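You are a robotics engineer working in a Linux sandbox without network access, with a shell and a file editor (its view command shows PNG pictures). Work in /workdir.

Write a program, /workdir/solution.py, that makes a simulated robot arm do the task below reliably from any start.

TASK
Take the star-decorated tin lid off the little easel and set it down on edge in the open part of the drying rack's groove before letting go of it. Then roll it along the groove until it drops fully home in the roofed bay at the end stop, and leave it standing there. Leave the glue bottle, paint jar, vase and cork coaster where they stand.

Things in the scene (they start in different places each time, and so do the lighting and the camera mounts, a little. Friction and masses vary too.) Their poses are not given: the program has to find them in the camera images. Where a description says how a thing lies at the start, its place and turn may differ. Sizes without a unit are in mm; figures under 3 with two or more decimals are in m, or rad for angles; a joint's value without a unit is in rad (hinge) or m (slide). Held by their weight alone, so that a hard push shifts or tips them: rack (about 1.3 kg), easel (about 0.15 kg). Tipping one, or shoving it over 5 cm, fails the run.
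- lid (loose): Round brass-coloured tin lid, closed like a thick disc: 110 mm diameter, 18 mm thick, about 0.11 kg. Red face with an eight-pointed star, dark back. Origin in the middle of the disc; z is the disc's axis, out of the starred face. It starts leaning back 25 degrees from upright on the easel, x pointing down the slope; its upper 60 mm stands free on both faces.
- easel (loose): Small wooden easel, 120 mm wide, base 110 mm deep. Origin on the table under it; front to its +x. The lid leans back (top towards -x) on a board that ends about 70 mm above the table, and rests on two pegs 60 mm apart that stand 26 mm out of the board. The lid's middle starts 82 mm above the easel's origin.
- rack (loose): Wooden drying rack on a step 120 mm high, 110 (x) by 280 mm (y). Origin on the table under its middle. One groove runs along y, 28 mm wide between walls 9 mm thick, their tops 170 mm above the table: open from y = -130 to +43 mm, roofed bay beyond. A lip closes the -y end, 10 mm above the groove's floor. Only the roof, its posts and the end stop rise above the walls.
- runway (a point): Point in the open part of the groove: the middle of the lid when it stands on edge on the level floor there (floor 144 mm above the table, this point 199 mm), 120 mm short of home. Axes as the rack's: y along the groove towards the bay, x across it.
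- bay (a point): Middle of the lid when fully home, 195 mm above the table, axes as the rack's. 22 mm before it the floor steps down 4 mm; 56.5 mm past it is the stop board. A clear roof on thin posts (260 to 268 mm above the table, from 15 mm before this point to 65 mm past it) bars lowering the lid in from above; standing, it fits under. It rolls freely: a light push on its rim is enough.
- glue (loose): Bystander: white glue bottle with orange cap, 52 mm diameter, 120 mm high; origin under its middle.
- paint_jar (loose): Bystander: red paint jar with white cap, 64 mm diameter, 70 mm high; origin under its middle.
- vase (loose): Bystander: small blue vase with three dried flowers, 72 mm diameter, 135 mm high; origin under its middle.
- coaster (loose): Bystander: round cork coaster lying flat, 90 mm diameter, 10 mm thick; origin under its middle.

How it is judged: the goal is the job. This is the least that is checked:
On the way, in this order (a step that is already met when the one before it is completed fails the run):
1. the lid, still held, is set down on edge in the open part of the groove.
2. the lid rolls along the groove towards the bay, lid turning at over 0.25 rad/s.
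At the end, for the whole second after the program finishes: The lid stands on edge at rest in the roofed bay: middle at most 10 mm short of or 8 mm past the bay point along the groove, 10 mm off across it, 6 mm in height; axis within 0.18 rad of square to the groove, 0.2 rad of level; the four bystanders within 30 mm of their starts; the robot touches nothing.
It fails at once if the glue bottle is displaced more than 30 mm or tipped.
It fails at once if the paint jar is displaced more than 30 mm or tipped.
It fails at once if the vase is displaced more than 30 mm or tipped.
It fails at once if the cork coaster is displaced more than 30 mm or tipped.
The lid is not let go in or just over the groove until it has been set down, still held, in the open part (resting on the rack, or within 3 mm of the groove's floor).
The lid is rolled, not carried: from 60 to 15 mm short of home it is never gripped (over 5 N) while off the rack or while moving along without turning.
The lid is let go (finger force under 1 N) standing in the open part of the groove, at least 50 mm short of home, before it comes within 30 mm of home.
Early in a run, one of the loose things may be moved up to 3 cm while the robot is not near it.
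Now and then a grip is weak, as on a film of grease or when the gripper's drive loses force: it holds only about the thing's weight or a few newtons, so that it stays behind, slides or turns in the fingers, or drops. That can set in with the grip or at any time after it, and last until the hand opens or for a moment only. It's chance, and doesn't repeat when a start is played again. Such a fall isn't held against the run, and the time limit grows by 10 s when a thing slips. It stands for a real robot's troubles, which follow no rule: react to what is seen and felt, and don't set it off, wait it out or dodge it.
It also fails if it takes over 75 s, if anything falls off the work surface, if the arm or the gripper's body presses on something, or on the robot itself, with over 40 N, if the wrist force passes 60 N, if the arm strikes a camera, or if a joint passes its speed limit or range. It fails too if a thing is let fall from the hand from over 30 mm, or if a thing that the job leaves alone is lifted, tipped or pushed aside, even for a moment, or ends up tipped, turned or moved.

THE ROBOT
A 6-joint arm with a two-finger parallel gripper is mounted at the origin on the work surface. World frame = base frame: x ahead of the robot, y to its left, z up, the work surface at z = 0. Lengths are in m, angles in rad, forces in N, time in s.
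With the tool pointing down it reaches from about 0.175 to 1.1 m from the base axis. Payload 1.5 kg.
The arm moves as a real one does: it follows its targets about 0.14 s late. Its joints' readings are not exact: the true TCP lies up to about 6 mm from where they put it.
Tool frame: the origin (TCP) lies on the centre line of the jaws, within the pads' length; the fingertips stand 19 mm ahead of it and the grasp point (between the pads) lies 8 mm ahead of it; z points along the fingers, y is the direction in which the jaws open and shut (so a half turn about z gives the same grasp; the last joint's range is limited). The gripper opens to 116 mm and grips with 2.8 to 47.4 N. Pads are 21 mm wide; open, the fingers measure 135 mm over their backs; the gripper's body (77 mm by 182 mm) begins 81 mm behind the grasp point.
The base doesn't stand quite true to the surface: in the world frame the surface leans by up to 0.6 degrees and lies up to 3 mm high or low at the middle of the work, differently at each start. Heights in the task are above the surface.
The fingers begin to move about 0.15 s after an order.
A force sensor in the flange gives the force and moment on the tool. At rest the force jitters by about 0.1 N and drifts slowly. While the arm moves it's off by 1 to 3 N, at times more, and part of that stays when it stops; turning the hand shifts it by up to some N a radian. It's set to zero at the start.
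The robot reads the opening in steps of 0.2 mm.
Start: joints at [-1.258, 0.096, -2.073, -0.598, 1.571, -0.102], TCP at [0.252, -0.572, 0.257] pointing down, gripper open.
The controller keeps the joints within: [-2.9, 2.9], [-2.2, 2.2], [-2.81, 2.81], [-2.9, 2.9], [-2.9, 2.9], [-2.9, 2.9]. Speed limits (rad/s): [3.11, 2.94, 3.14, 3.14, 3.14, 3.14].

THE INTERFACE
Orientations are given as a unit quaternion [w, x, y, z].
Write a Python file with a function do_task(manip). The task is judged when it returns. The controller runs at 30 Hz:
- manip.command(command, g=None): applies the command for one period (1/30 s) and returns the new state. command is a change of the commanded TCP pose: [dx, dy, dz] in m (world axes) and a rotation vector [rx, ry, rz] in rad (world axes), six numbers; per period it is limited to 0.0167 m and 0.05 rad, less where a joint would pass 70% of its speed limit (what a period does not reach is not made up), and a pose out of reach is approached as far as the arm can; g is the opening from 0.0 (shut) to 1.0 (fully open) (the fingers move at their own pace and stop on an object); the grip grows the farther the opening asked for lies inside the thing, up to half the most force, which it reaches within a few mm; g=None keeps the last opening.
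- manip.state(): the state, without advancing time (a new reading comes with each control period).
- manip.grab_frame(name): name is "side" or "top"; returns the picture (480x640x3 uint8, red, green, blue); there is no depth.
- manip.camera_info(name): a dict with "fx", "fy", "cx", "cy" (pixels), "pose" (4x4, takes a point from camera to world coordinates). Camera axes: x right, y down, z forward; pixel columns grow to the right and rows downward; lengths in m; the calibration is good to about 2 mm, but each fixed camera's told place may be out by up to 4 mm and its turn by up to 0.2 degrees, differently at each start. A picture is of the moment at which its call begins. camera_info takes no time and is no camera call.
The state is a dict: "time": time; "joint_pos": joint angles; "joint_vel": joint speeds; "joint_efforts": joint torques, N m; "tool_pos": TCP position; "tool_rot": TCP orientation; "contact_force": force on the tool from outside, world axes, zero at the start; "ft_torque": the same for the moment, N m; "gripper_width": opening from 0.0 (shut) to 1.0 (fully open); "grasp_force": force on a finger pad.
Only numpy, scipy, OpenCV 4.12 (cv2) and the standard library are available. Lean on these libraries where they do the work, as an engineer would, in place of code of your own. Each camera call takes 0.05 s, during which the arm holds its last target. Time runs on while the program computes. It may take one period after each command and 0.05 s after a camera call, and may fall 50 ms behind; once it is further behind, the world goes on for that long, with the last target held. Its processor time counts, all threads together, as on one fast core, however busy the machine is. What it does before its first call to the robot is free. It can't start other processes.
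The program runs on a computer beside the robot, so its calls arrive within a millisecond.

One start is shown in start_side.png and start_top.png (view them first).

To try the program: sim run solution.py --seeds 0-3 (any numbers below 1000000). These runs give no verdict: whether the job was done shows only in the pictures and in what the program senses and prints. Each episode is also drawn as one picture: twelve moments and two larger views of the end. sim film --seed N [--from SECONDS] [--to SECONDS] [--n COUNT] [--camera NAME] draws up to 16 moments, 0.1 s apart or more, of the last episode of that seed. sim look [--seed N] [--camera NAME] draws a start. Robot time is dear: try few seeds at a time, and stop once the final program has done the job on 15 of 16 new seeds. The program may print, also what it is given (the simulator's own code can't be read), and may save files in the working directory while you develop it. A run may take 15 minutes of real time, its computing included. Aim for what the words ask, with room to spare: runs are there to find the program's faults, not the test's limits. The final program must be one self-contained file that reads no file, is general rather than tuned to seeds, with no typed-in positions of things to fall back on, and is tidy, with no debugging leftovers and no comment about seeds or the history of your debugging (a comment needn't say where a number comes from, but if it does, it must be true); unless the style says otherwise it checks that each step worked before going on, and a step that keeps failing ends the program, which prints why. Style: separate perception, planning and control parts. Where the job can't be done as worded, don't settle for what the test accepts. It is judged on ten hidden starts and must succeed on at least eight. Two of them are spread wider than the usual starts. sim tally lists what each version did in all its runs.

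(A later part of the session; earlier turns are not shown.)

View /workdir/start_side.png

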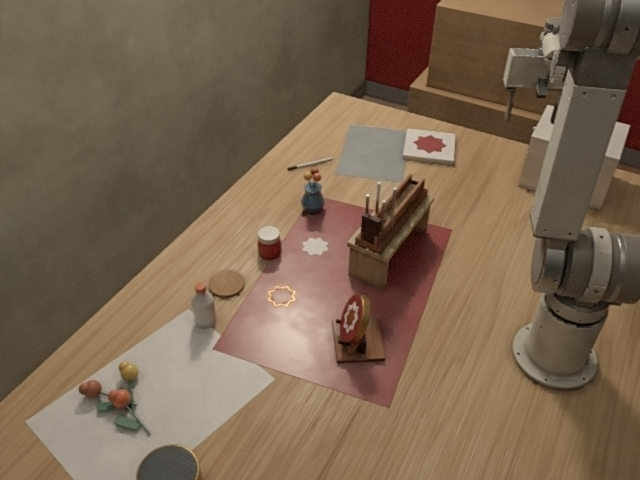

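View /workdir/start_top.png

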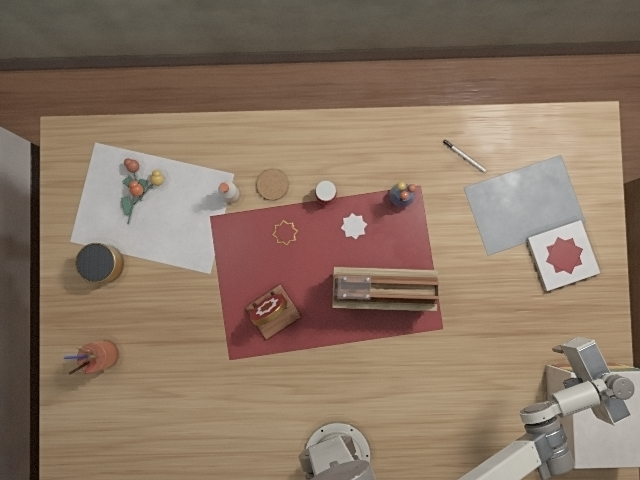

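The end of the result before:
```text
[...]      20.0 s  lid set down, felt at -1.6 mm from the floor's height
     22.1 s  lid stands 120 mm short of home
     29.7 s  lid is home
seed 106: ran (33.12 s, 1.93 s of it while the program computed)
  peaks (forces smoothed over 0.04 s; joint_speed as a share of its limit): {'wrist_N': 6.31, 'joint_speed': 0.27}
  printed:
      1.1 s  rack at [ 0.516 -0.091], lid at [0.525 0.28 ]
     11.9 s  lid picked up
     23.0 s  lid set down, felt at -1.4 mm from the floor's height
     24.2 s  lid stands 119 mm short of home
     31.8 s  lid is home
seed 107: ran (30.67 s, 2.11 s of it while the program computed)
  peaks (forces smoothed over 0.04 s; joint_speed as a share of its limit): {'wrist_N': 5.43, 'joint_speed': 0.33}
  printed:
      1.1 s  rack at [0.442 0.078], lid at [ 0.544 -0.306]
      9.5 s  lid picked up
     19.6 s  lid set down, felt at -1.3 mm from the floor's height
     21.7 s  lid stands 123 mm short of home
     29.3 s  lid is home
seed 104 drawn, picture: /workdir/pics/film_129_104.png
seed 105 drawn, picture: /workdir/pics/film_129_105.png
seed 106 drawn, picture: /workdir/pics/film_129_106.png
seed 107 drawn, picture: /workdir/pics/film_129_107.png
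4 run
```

```bash
cd /workdir && sim run solution.py --seeds 108-111 | tee dev/f2.log
```

```text
seed 108: ran (30.53 s, 1.97 s of it while the program computed)
  peaks (forces smoothed over 0.04 s; joint_speed as a share of its limit): {'wrist_N': 5.87, 'joint_speed': 0.4}
  printed:
      1.1 s  rack at [0.454 0.129], lid at [ 0.583 -0.253]
      9.5 s  lid picked up
     19.5 s  lid set down, felt at -0.8 mm from the floor's height
     21.6 s  lid stands 119 mm short of home
     29.2 s  lid is home
seed 109: ran (32.95 s, 2.05 s of it while the program computed)
  peaks (forces smoothed over 0.04 s; joint_speed as a share of its limit): {'wrist_N': 5.58, 'joint_speed': 0.24}
  printed:
      1.1 s  rack at [ 0.474 -0.211], lid at [0.448 0.2  ]
     11.8 s  lid picked up
     22.8 s  lid set down, felt at +1.1 mm from the floor's height
     24.0 s  lid stands 119 mm short of home
     31.6 s  lid is home
seed 110: ran (32.41 s, 2.11 s of it while the program computed)
  peaks (forces smoothed over 0.04 s; joint_speed as a share of its limit): {'wrist_N': 4.55, 'joint_speed': 0.3}
  printed:
      1.1 s  rack at [ 0.457 -0.195], lid at [0.473 0.081]
     11.5 s  lid picked up
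     22.2 s  lid set down, felt at +1.0 mm from the floor's height
     23.5 s  lid stands 120 mm short of home
     31.0 s  lid is home
seed 111: ran (30.6 s, 1.87 s of it while the program computed)
  peaks (forces smoothed over 0.04 s; joint_speed as a share of its limit): {'wrist_N': 5.32, 'joint_speed': 0.35}
  printed:
      1.1 s  rack at [0.495 0.236], lid at [ 0.533 -0.122]
      9.8 s  lid picked up
     19.6 s  lid set down, felt at +1.8 mm from the floor's height
     21.7 s  lid stands 119 mm short of home
     29.3 s  lid is home
seed 108 drawn, picture: /workdir/pics/film_133_108.png
seed 109 drawn, picture: /workdir/pics/film_133_109.png
seed 110 drawn, picture: /workdir/pics/film_133_110.png
seed 111 drawn, picture: /workdir/pics/film_133_111.png
4 run
```

```bash
cd /workdir && sim run solution.py --seeds 112-115 | tee dev/f3.log
```

```text
seed 112: ran (30.34 s, 1.91 s of it while the program computed)
  peaks (forces smoothed over 0.04 s; joint_speed as a share of its limit): {'wrist_N': 5.77, 'joint_speed': 0.4}
  printed:
      1.1 s  rack at [0.471 0.097], lid at [ 0.512 -0.142]
      9.7 s  lid picked up
     19.3 s  lid set down, felt at -0.4 mm from the floor's height
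     21.4 s  lid stands 119 mm short of home
     29.0 s  lid is home
seed 113: ran (30.82 s, 1.89 s of it while the program computed)
  peaks (forces smoothed over 0.04 s; joint_speed as a share of its limit): {'wrist_N': 4.9, 'joint_speed': 0.31}
  printed:
      1.1 s  rack at [0.531 0.142], lid at [ 0.583 -0.245]
      9.6 s  lid picked up
     19.8 s  lid set down, felt at -1.6 mm from the floor's height
     21.9 s  lid stands 115 mm short of home
     29.4 s  lid is home
seed 114: ran (50.96 s, 3.46 s of it while the program computed)
  peaks (forces smoothed over 0.04 s; joint_speed as a share of its limit): {'wrist_N': 5.01, 'joint_speed': 0.36}
  printed:
      1.1 s  rack at [ 0.584 -0.221], lid at [0.605 0.287]
     13.4 s  transfer: the grip weakened, so the lid was put back
     18.3 s  lid found at [0.603 0.287 0.077], axis [ 0.89 -0.17  0.42]
     28.7 s  lid picked up
     40.3 s  lid set down, felt at -3.8 mm from the floor's height
     42.1 s  lid stands 115 mm short of home
     49.6 s  lid is home
seed 115: ran (31.55 s, 1.85 s of it while the program computed)
  peaks (forces smoothed over 0.04 s; joint_speed as a share of its limit): {'wrist_N': 4.91, 'joint_speed': 0.31}
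  printed:
      1.1 s  rack at [ 0.46  -0.162], lid at [0.626 0.134]
     11.2 s  lid picked up
     21.4 s  lid set down, felt at -1.7 mm from the floor's height
     22.6 s  lid stands 95 mm short of home
     30.2 s  lid is home
seed 112 drawn, picture: /workdir/pics/film_137_112.png
seed 113 drawn, picture: /workdir/pics/film_137_113.png
seed 114 drawn, picture: /workdir/pics/film_137_114.png
seed 115 drawn, picture: /workdir/pics/film_137_115.png
4 run
```

```bash
cd /workdir && sim run solution.py --seeds 116-119 | tee dev/f4.log
```

```text
seed 116: ran (56.35 s, 4.78 s of it while the program computed)
  peaks (forces smoothed over 0.04 s; joint_speed as a share of its limit): {'wrist_N': 12.03, 'joint_speed': 0.29}
  printed:
      1.1 s  rack at [0.597 0.268], lid at [ 0.57  -0.115]
     11.3 s  transfer: the grip weakened, so the lid was put back
     14.6 s  lid found at [ 0.568 -0.115  0.08 ], axis [0.89 0.16 0.42]
     24.2 s  transfer: the grip weakened, so the lid was put back
     27.4 s  lid found at [ 0.568 -0.116  0.079], axis [0.89 0.16 0.42]
     35.4 s  lid picked up
     45.4 s  lid set down, felt at -0.9 mm from the floor's height
     47.5 s  lid stands 119 mm short of home
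     55.0 s  lid is home
seed 117: ran (31.02 s, 2.12 s of it while the program computed)
  peaks (forces smoothed over 0.04 s; joint_speed as a share of its limit): {'wrist_N': 4.66, 'joint_speed': 0.35}
  printed:
      1.1 s  rack at [0.464 0.289], lid at [ 0.409 -0.142]
     10.2 s  lid picked up
     20.8 s  lid set down, felt at -3.0 mm from the floor's height
     22.1 s  lid stands 119 mm short of home
     29.6 s  lid is home
seed 118: ran (49.73 s, 3.43 s of it while the program computed)
  peaks (forces smoothed over 0.04 s; joint_speed as a share of its limit): {'wrist_N': 5.08, 'joint_speed': 0.29}
  printed:
      1.3 s  rack at [ 0.489 -0.126], lid at [0.579 0.17 ]
     13.4 s  transfer: the grip weakened, so the lid was put back
     18.3 s  lid found at [0.578 0.169 0.084], axis [0.83 0.37 0.42]
     28.3 s  lid picked up
     38.8 s  lid set down, felt at -1.3 mm from the floor's height
     41.0 s  lid stands 119 mm short of home
     48.4 s  lid is home
seed 119: ran (30.74 s, 1.91 s of it while the program computed)
  peaks (forces smoothed over 0.04 s; joint_speed as a share of its limit): {'wrist_N': 4.9, 'joint_speed': 0.39}
  printed:
      1.1 s  rack at [0.574 0.098], lid at [ 0.456 -0.276]
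      9.4 s  lid picked up
     19.7 s  lid set down, felt at -1.6 mm from the floor's height
     21.9 s  lid stands 119 mm short of home
     29.4 s  lid is home
seed 116 drawn, picture: /workdir/pics/film_141_116.png
seed 117 drawn, picture: /workdir/pics/film_141_117.png
seed 118 drawn, picture: /workdir/pics/film_141_118.png
seed 119 drawn, picture: /workdir/pics/film_141_119.png
4 run
```

```bash
cd /workdir && cat > dev/ends.py <<'EOF'
import cv2, glob, re, pickle, numpy as np, sys
sys.path.insert(0,'.')
log=''.join(open(f'dev/f{i}.log').read() for i in (1,2,3,4))
racks={int(m[1]):(float(m[2]),float(m[3])) for m in re.finditer(r'seed (\d+): ran.*?rack at \[\s*(\S+)\s+(\S+?)\s*\]',log,re.S)}
d=pickle.load(open('data/s000.pkl','rb'))
def find(o,name):
    if isinstance(o,dict):
        if 'fx' in o: yield o
        for v in o.values(): yield from find(v,name)
    elif isinstance(o,(list,tuple)):
        for v in o: yield from find(v,name)
infos=list(find(d,''))
infos.sort(key=lambda i: np.array(i['pose'])[2,2])
top,side=infos[0],infos[-1]
def proj(i,p):
    P=np.array(i['pose']); c=(np.array(p)-P[:3,3])@P[:3,:3]
    return (c[:2]/c[2]*[i['fx'],i['fy']]+[i['cx'],i['cy']])*600/640
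tiles=[];diffs=[]
for s,(x,y) in racks.items():
    im=cv2.imread(glob.glob(f'pics/film_*_{s}.png')[0]); end=im[675:]
    row=[]
    for info,off in ((top,0),(side,600)):
        u,v=proj(info,(x,y+0.04,0.19))
        c=cv2.getRectSubPix(end,(120,120),(u+off,v))
        row.append(cv2.resize(c,None,fx=3,fy=3,interpolation=cv2.INTER_CUBIC))
    t=np.hstack(row); cv2.putText(t,str(s),(5,22),0,0.8,(0,255,255),2); tiles.append(t)
    a=im[0:225,0:300]; b=im[450:675,900:1200]
    df=np.clip(cv2.absdiff(a,b).astype(int)*3,0,255).astype(np.uint8)
    df=cv2.resize(cv2.addWeighted(df,1,a,0.3,0)[55:205,60:230],None,fx=2,fy=2); cv2.putText(df,str(s),(5,22),0,0.8,(0,255,255),2); diffs.append(df)
for k in (0,1):
    T=tiles[8*k:8*k+8]; cv2.imwrite(f'pics/ends{k}.png',np.vstack([np.hstack(T[i:i+2]) for i in range(0,8,2)]))
cv2.imwrite('pics/diffs.png',np.vstack([np.hstack(diffs[i:i+4]) for i in range(0,16,4)]))
EOF
python3 dev/ends.py; sim film --seed 116 --from 8 --to 26 --n 16 --camera side; sim tally | tail -30
```

View /workdir/pics/ends0.png

View /workdir/pics/ends1.png

View /workdir/pics/diffs.png

```text
picture: /workdir/pics/part_4_116.png
versions 1-3: 50 runs
version 4, dev/air.py: 1 runs, on seeds 0; peak wrist force 1 N, highest fall 0 mm, largest shift of a thing to be left alone 0 mm
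version 5, dev/logged.py: 2 runs, on seeds 0-1; peak wrist force 15 N, highest fall 0 mm, largest shift of a thing to be left alone 1 mm
version 6, dev/logged.py: 6 runs, on seeds 1-6; peak wrist force 5 N, highest fall 0 mm, largest shift of a thing to be left alone 1 mm
version 7, dev/logged.py: 4 runs, on seeds 10-11,15,19; peak wrist force 5 N, highest fall 0 mm, largest shift of a thing to be left alone 1 mm
version 8, dev/logged.py: 4 runs, on seeds 7-9,12; peak wrist force 32 N, highest fall 140 mm, largest shift of a thing to be left alone 12 mm
version 9, dev/logged.py: 4 runs, on seeds 8,13-14,16; peak wrist force 14 N, highest fall 115 mm, largest shift of a thing to be left alone 7 mm
version 10, dev/grab.py: 40 runs, on seeds 24-63; peak wrist force 0 N, highest fall 0 mm, largest shift of a thing to be left alone 0 mm
version 11, dev/logged.py: 4 runs, on seeds 16-18,20; peak wrist force 12 N, highest fall 647 mm, largest shift of a thing to be left alone 1 mm
version 12, dev/logged.py: 4 runs, on seeds 16,20-22; peak wrist force 7 N, highest fall 280 mm, largest shift of a thing to be left alone 0 mm
version 13, dev/logged.py: 2 runs, on seeds 20,22; peak wrist force 8 N, highest fall 264 mm, largest shift of a thing to be left alone 1 mm
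version 14, solution.py: 4 runs, on seeds 100-103; peak wrist force 6 N, highest fall 0 mm, largest shift of a thing to be left alone 4 mm
version 15, solution.py as it stands: 16 runs, on seeds 104-119; peak wrist force 12 N, highest fall 0 mm, largest shift of a thing to be left alone 4 mm
```

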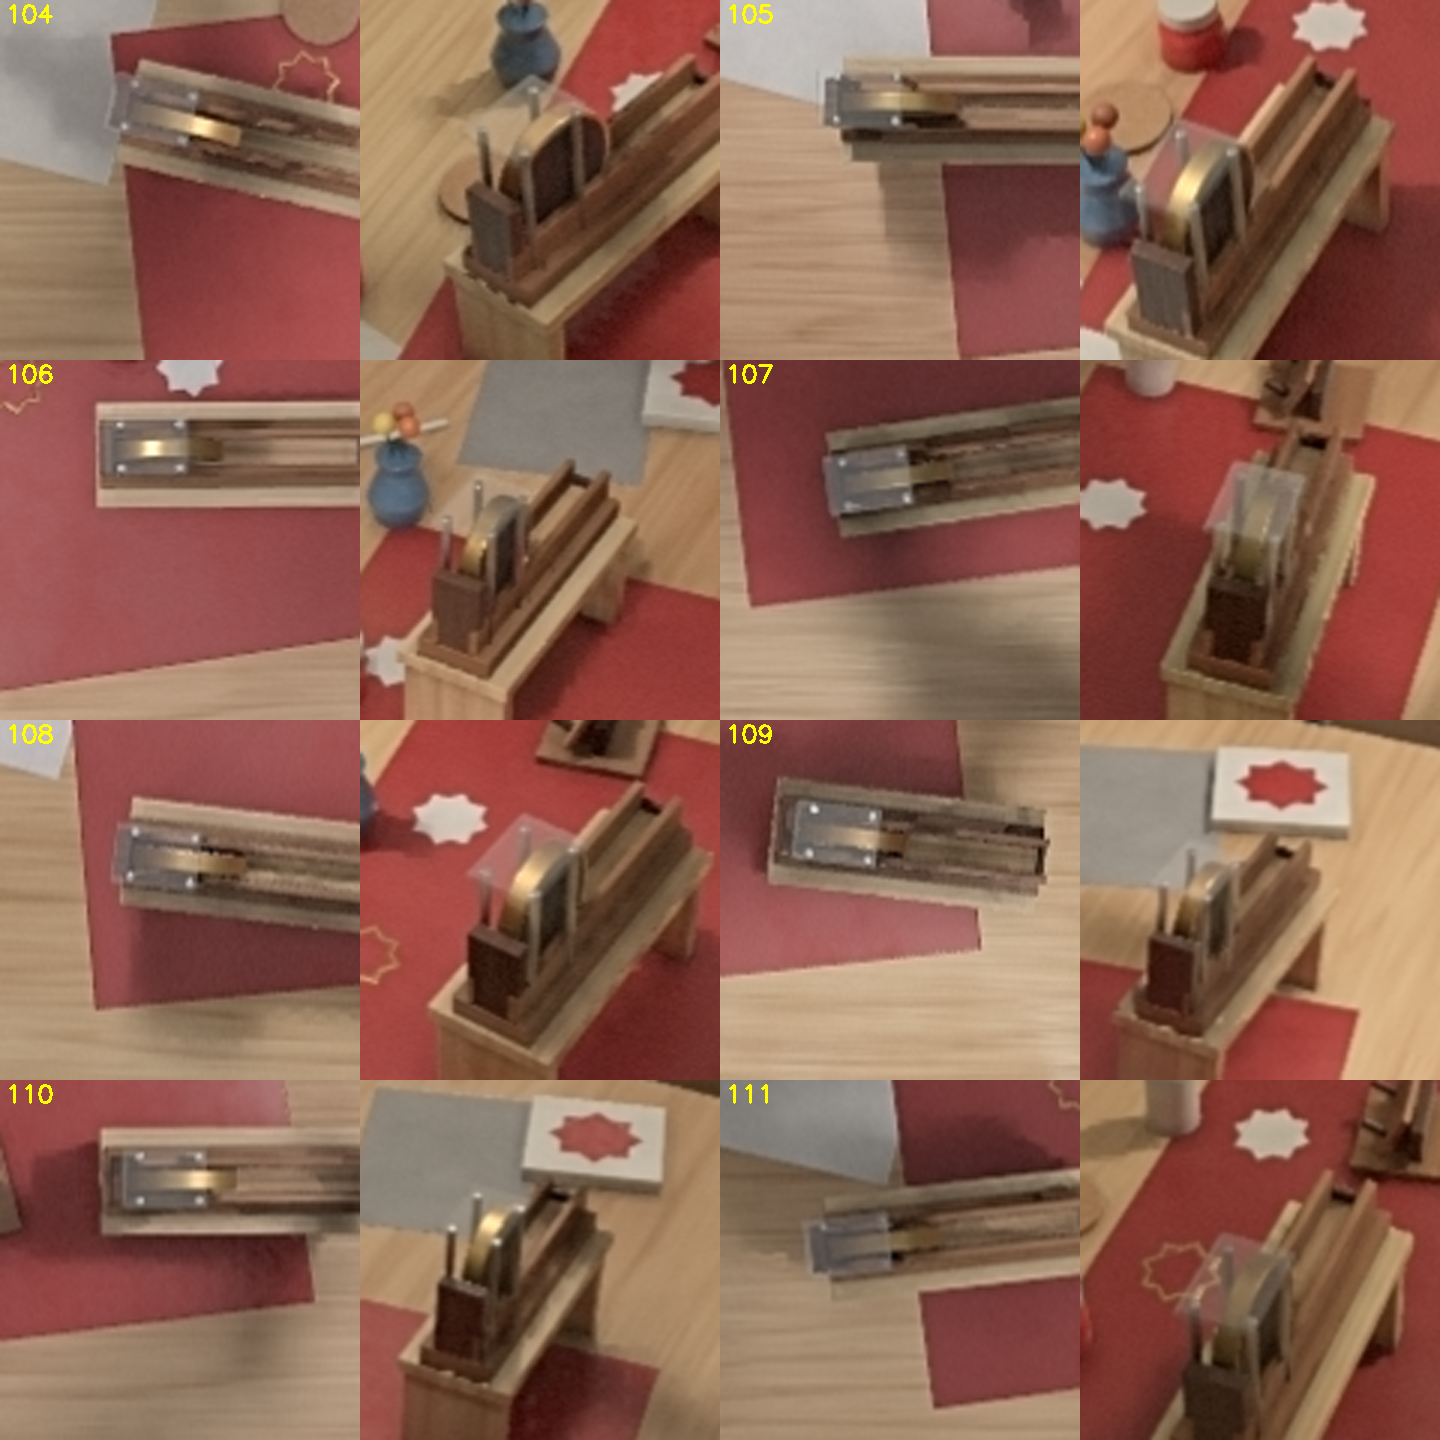

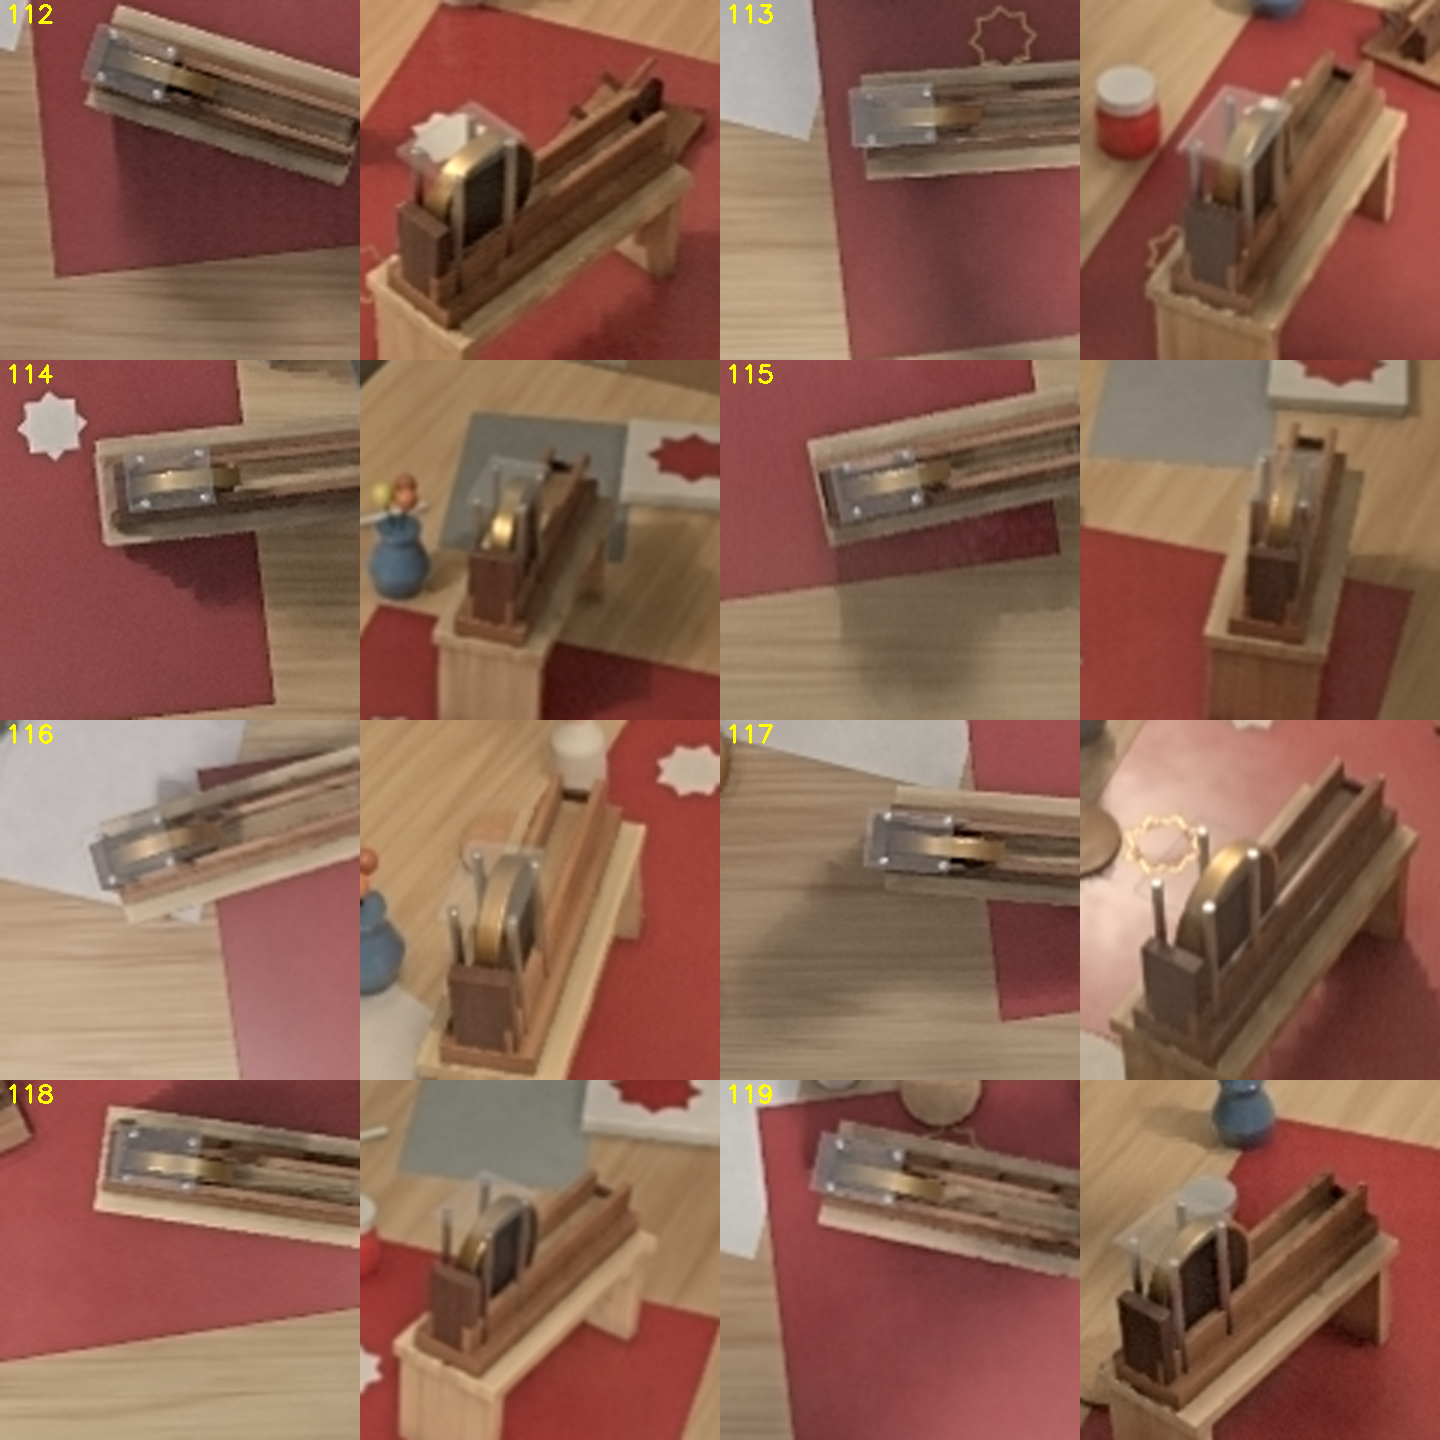

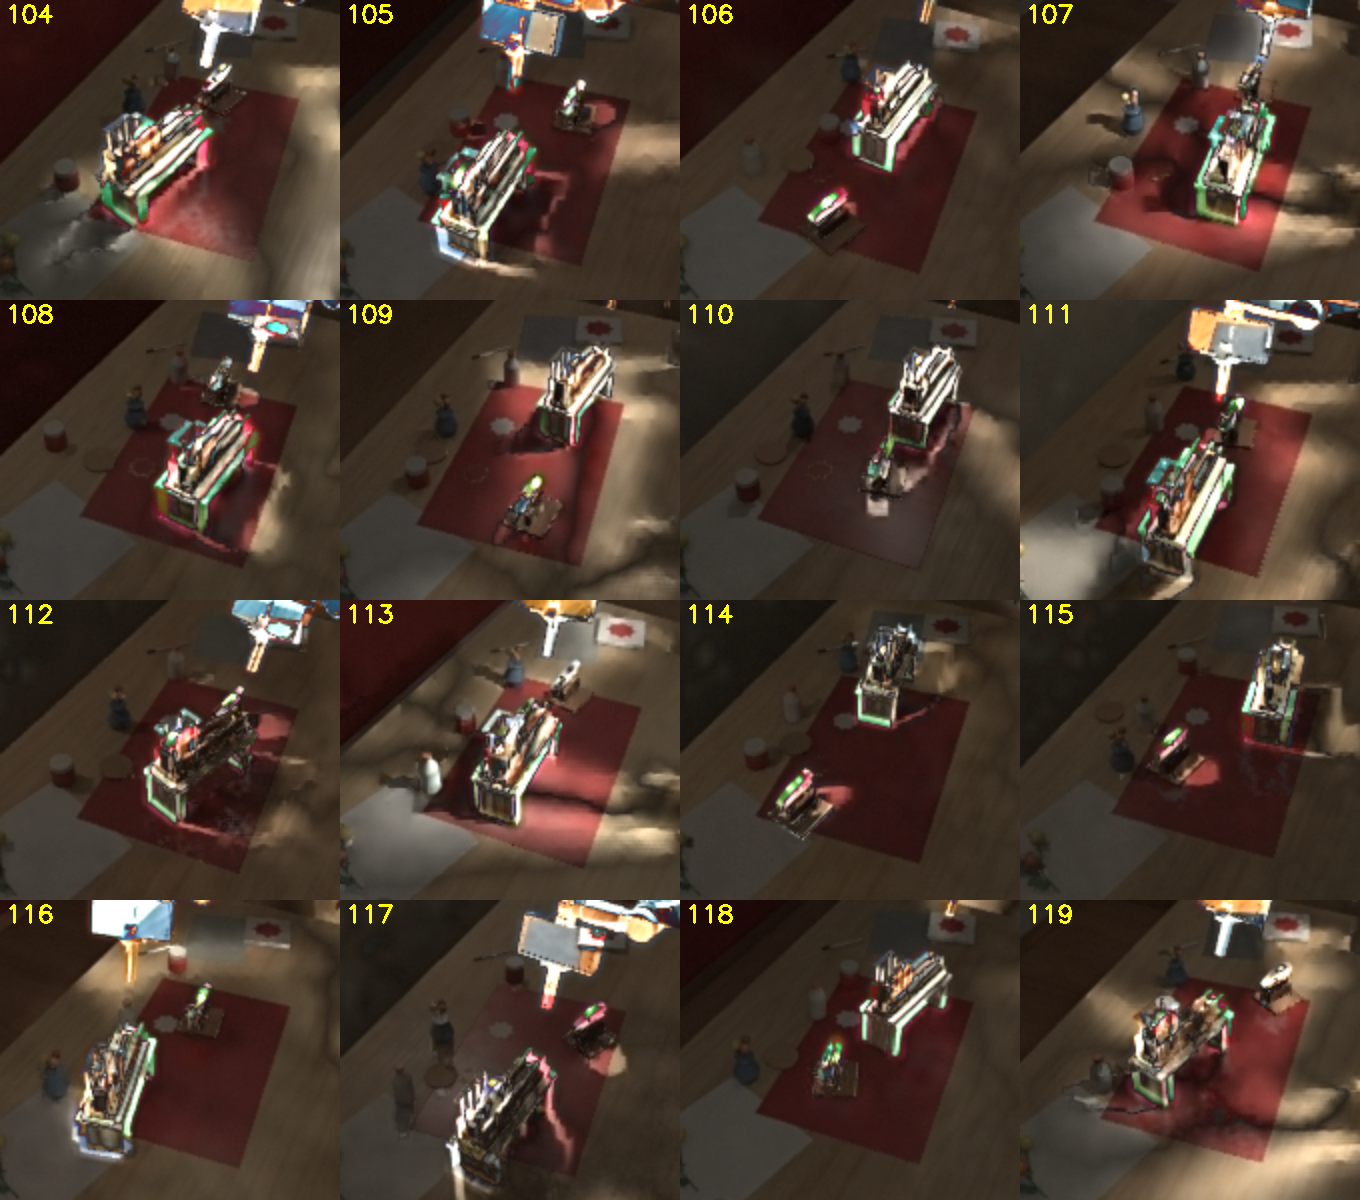

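View /workdir/pics/part_4_116.png

```bash
cd /workdir && md5sum solution.py && grep -n "open(\|import " solution.py
```

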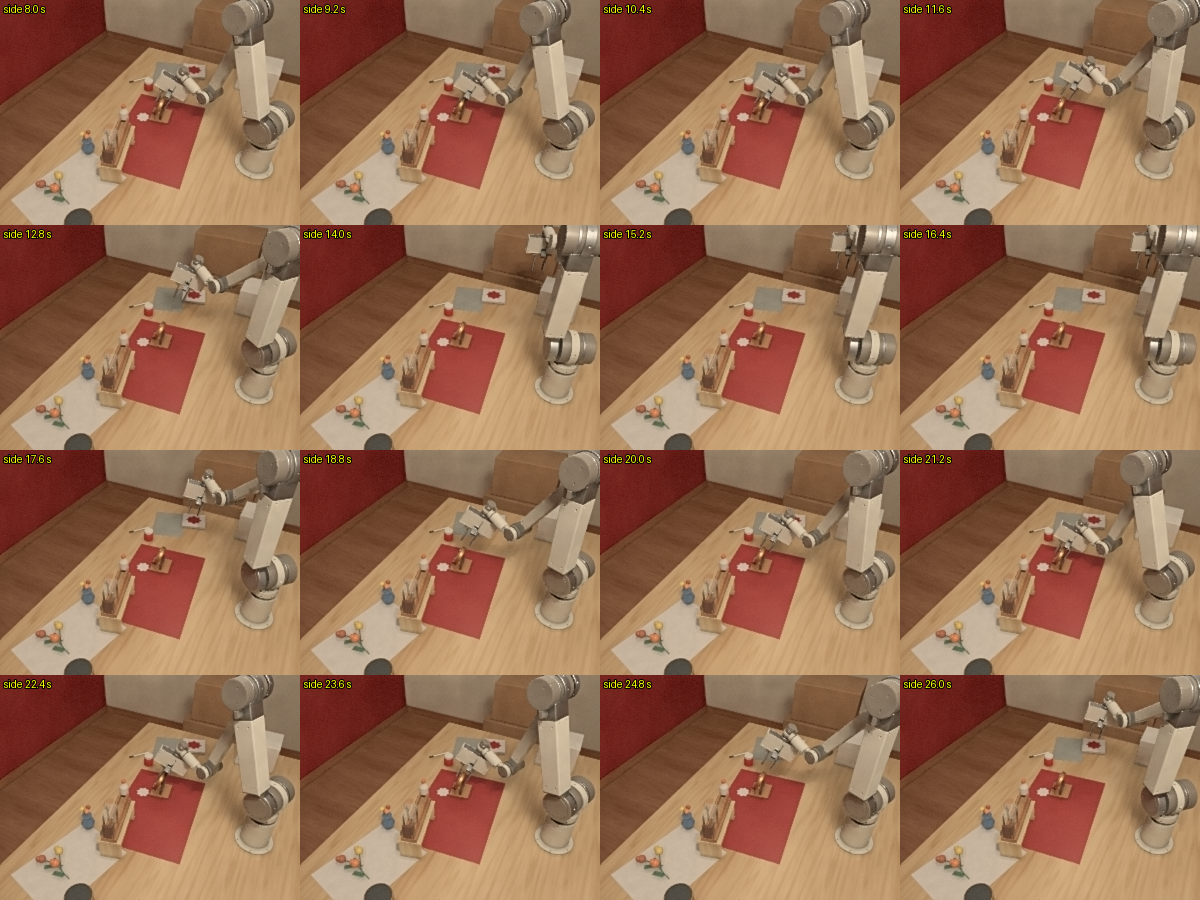

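```text
076e3d76911152d2ffa13d8d9ed1850b  solution.py
8:import copy
9:import itertools
10:from typing import NamedTuple
12:import cv2
13:import numpy as np
14:from scipy.spatial.transform import Rotation
```

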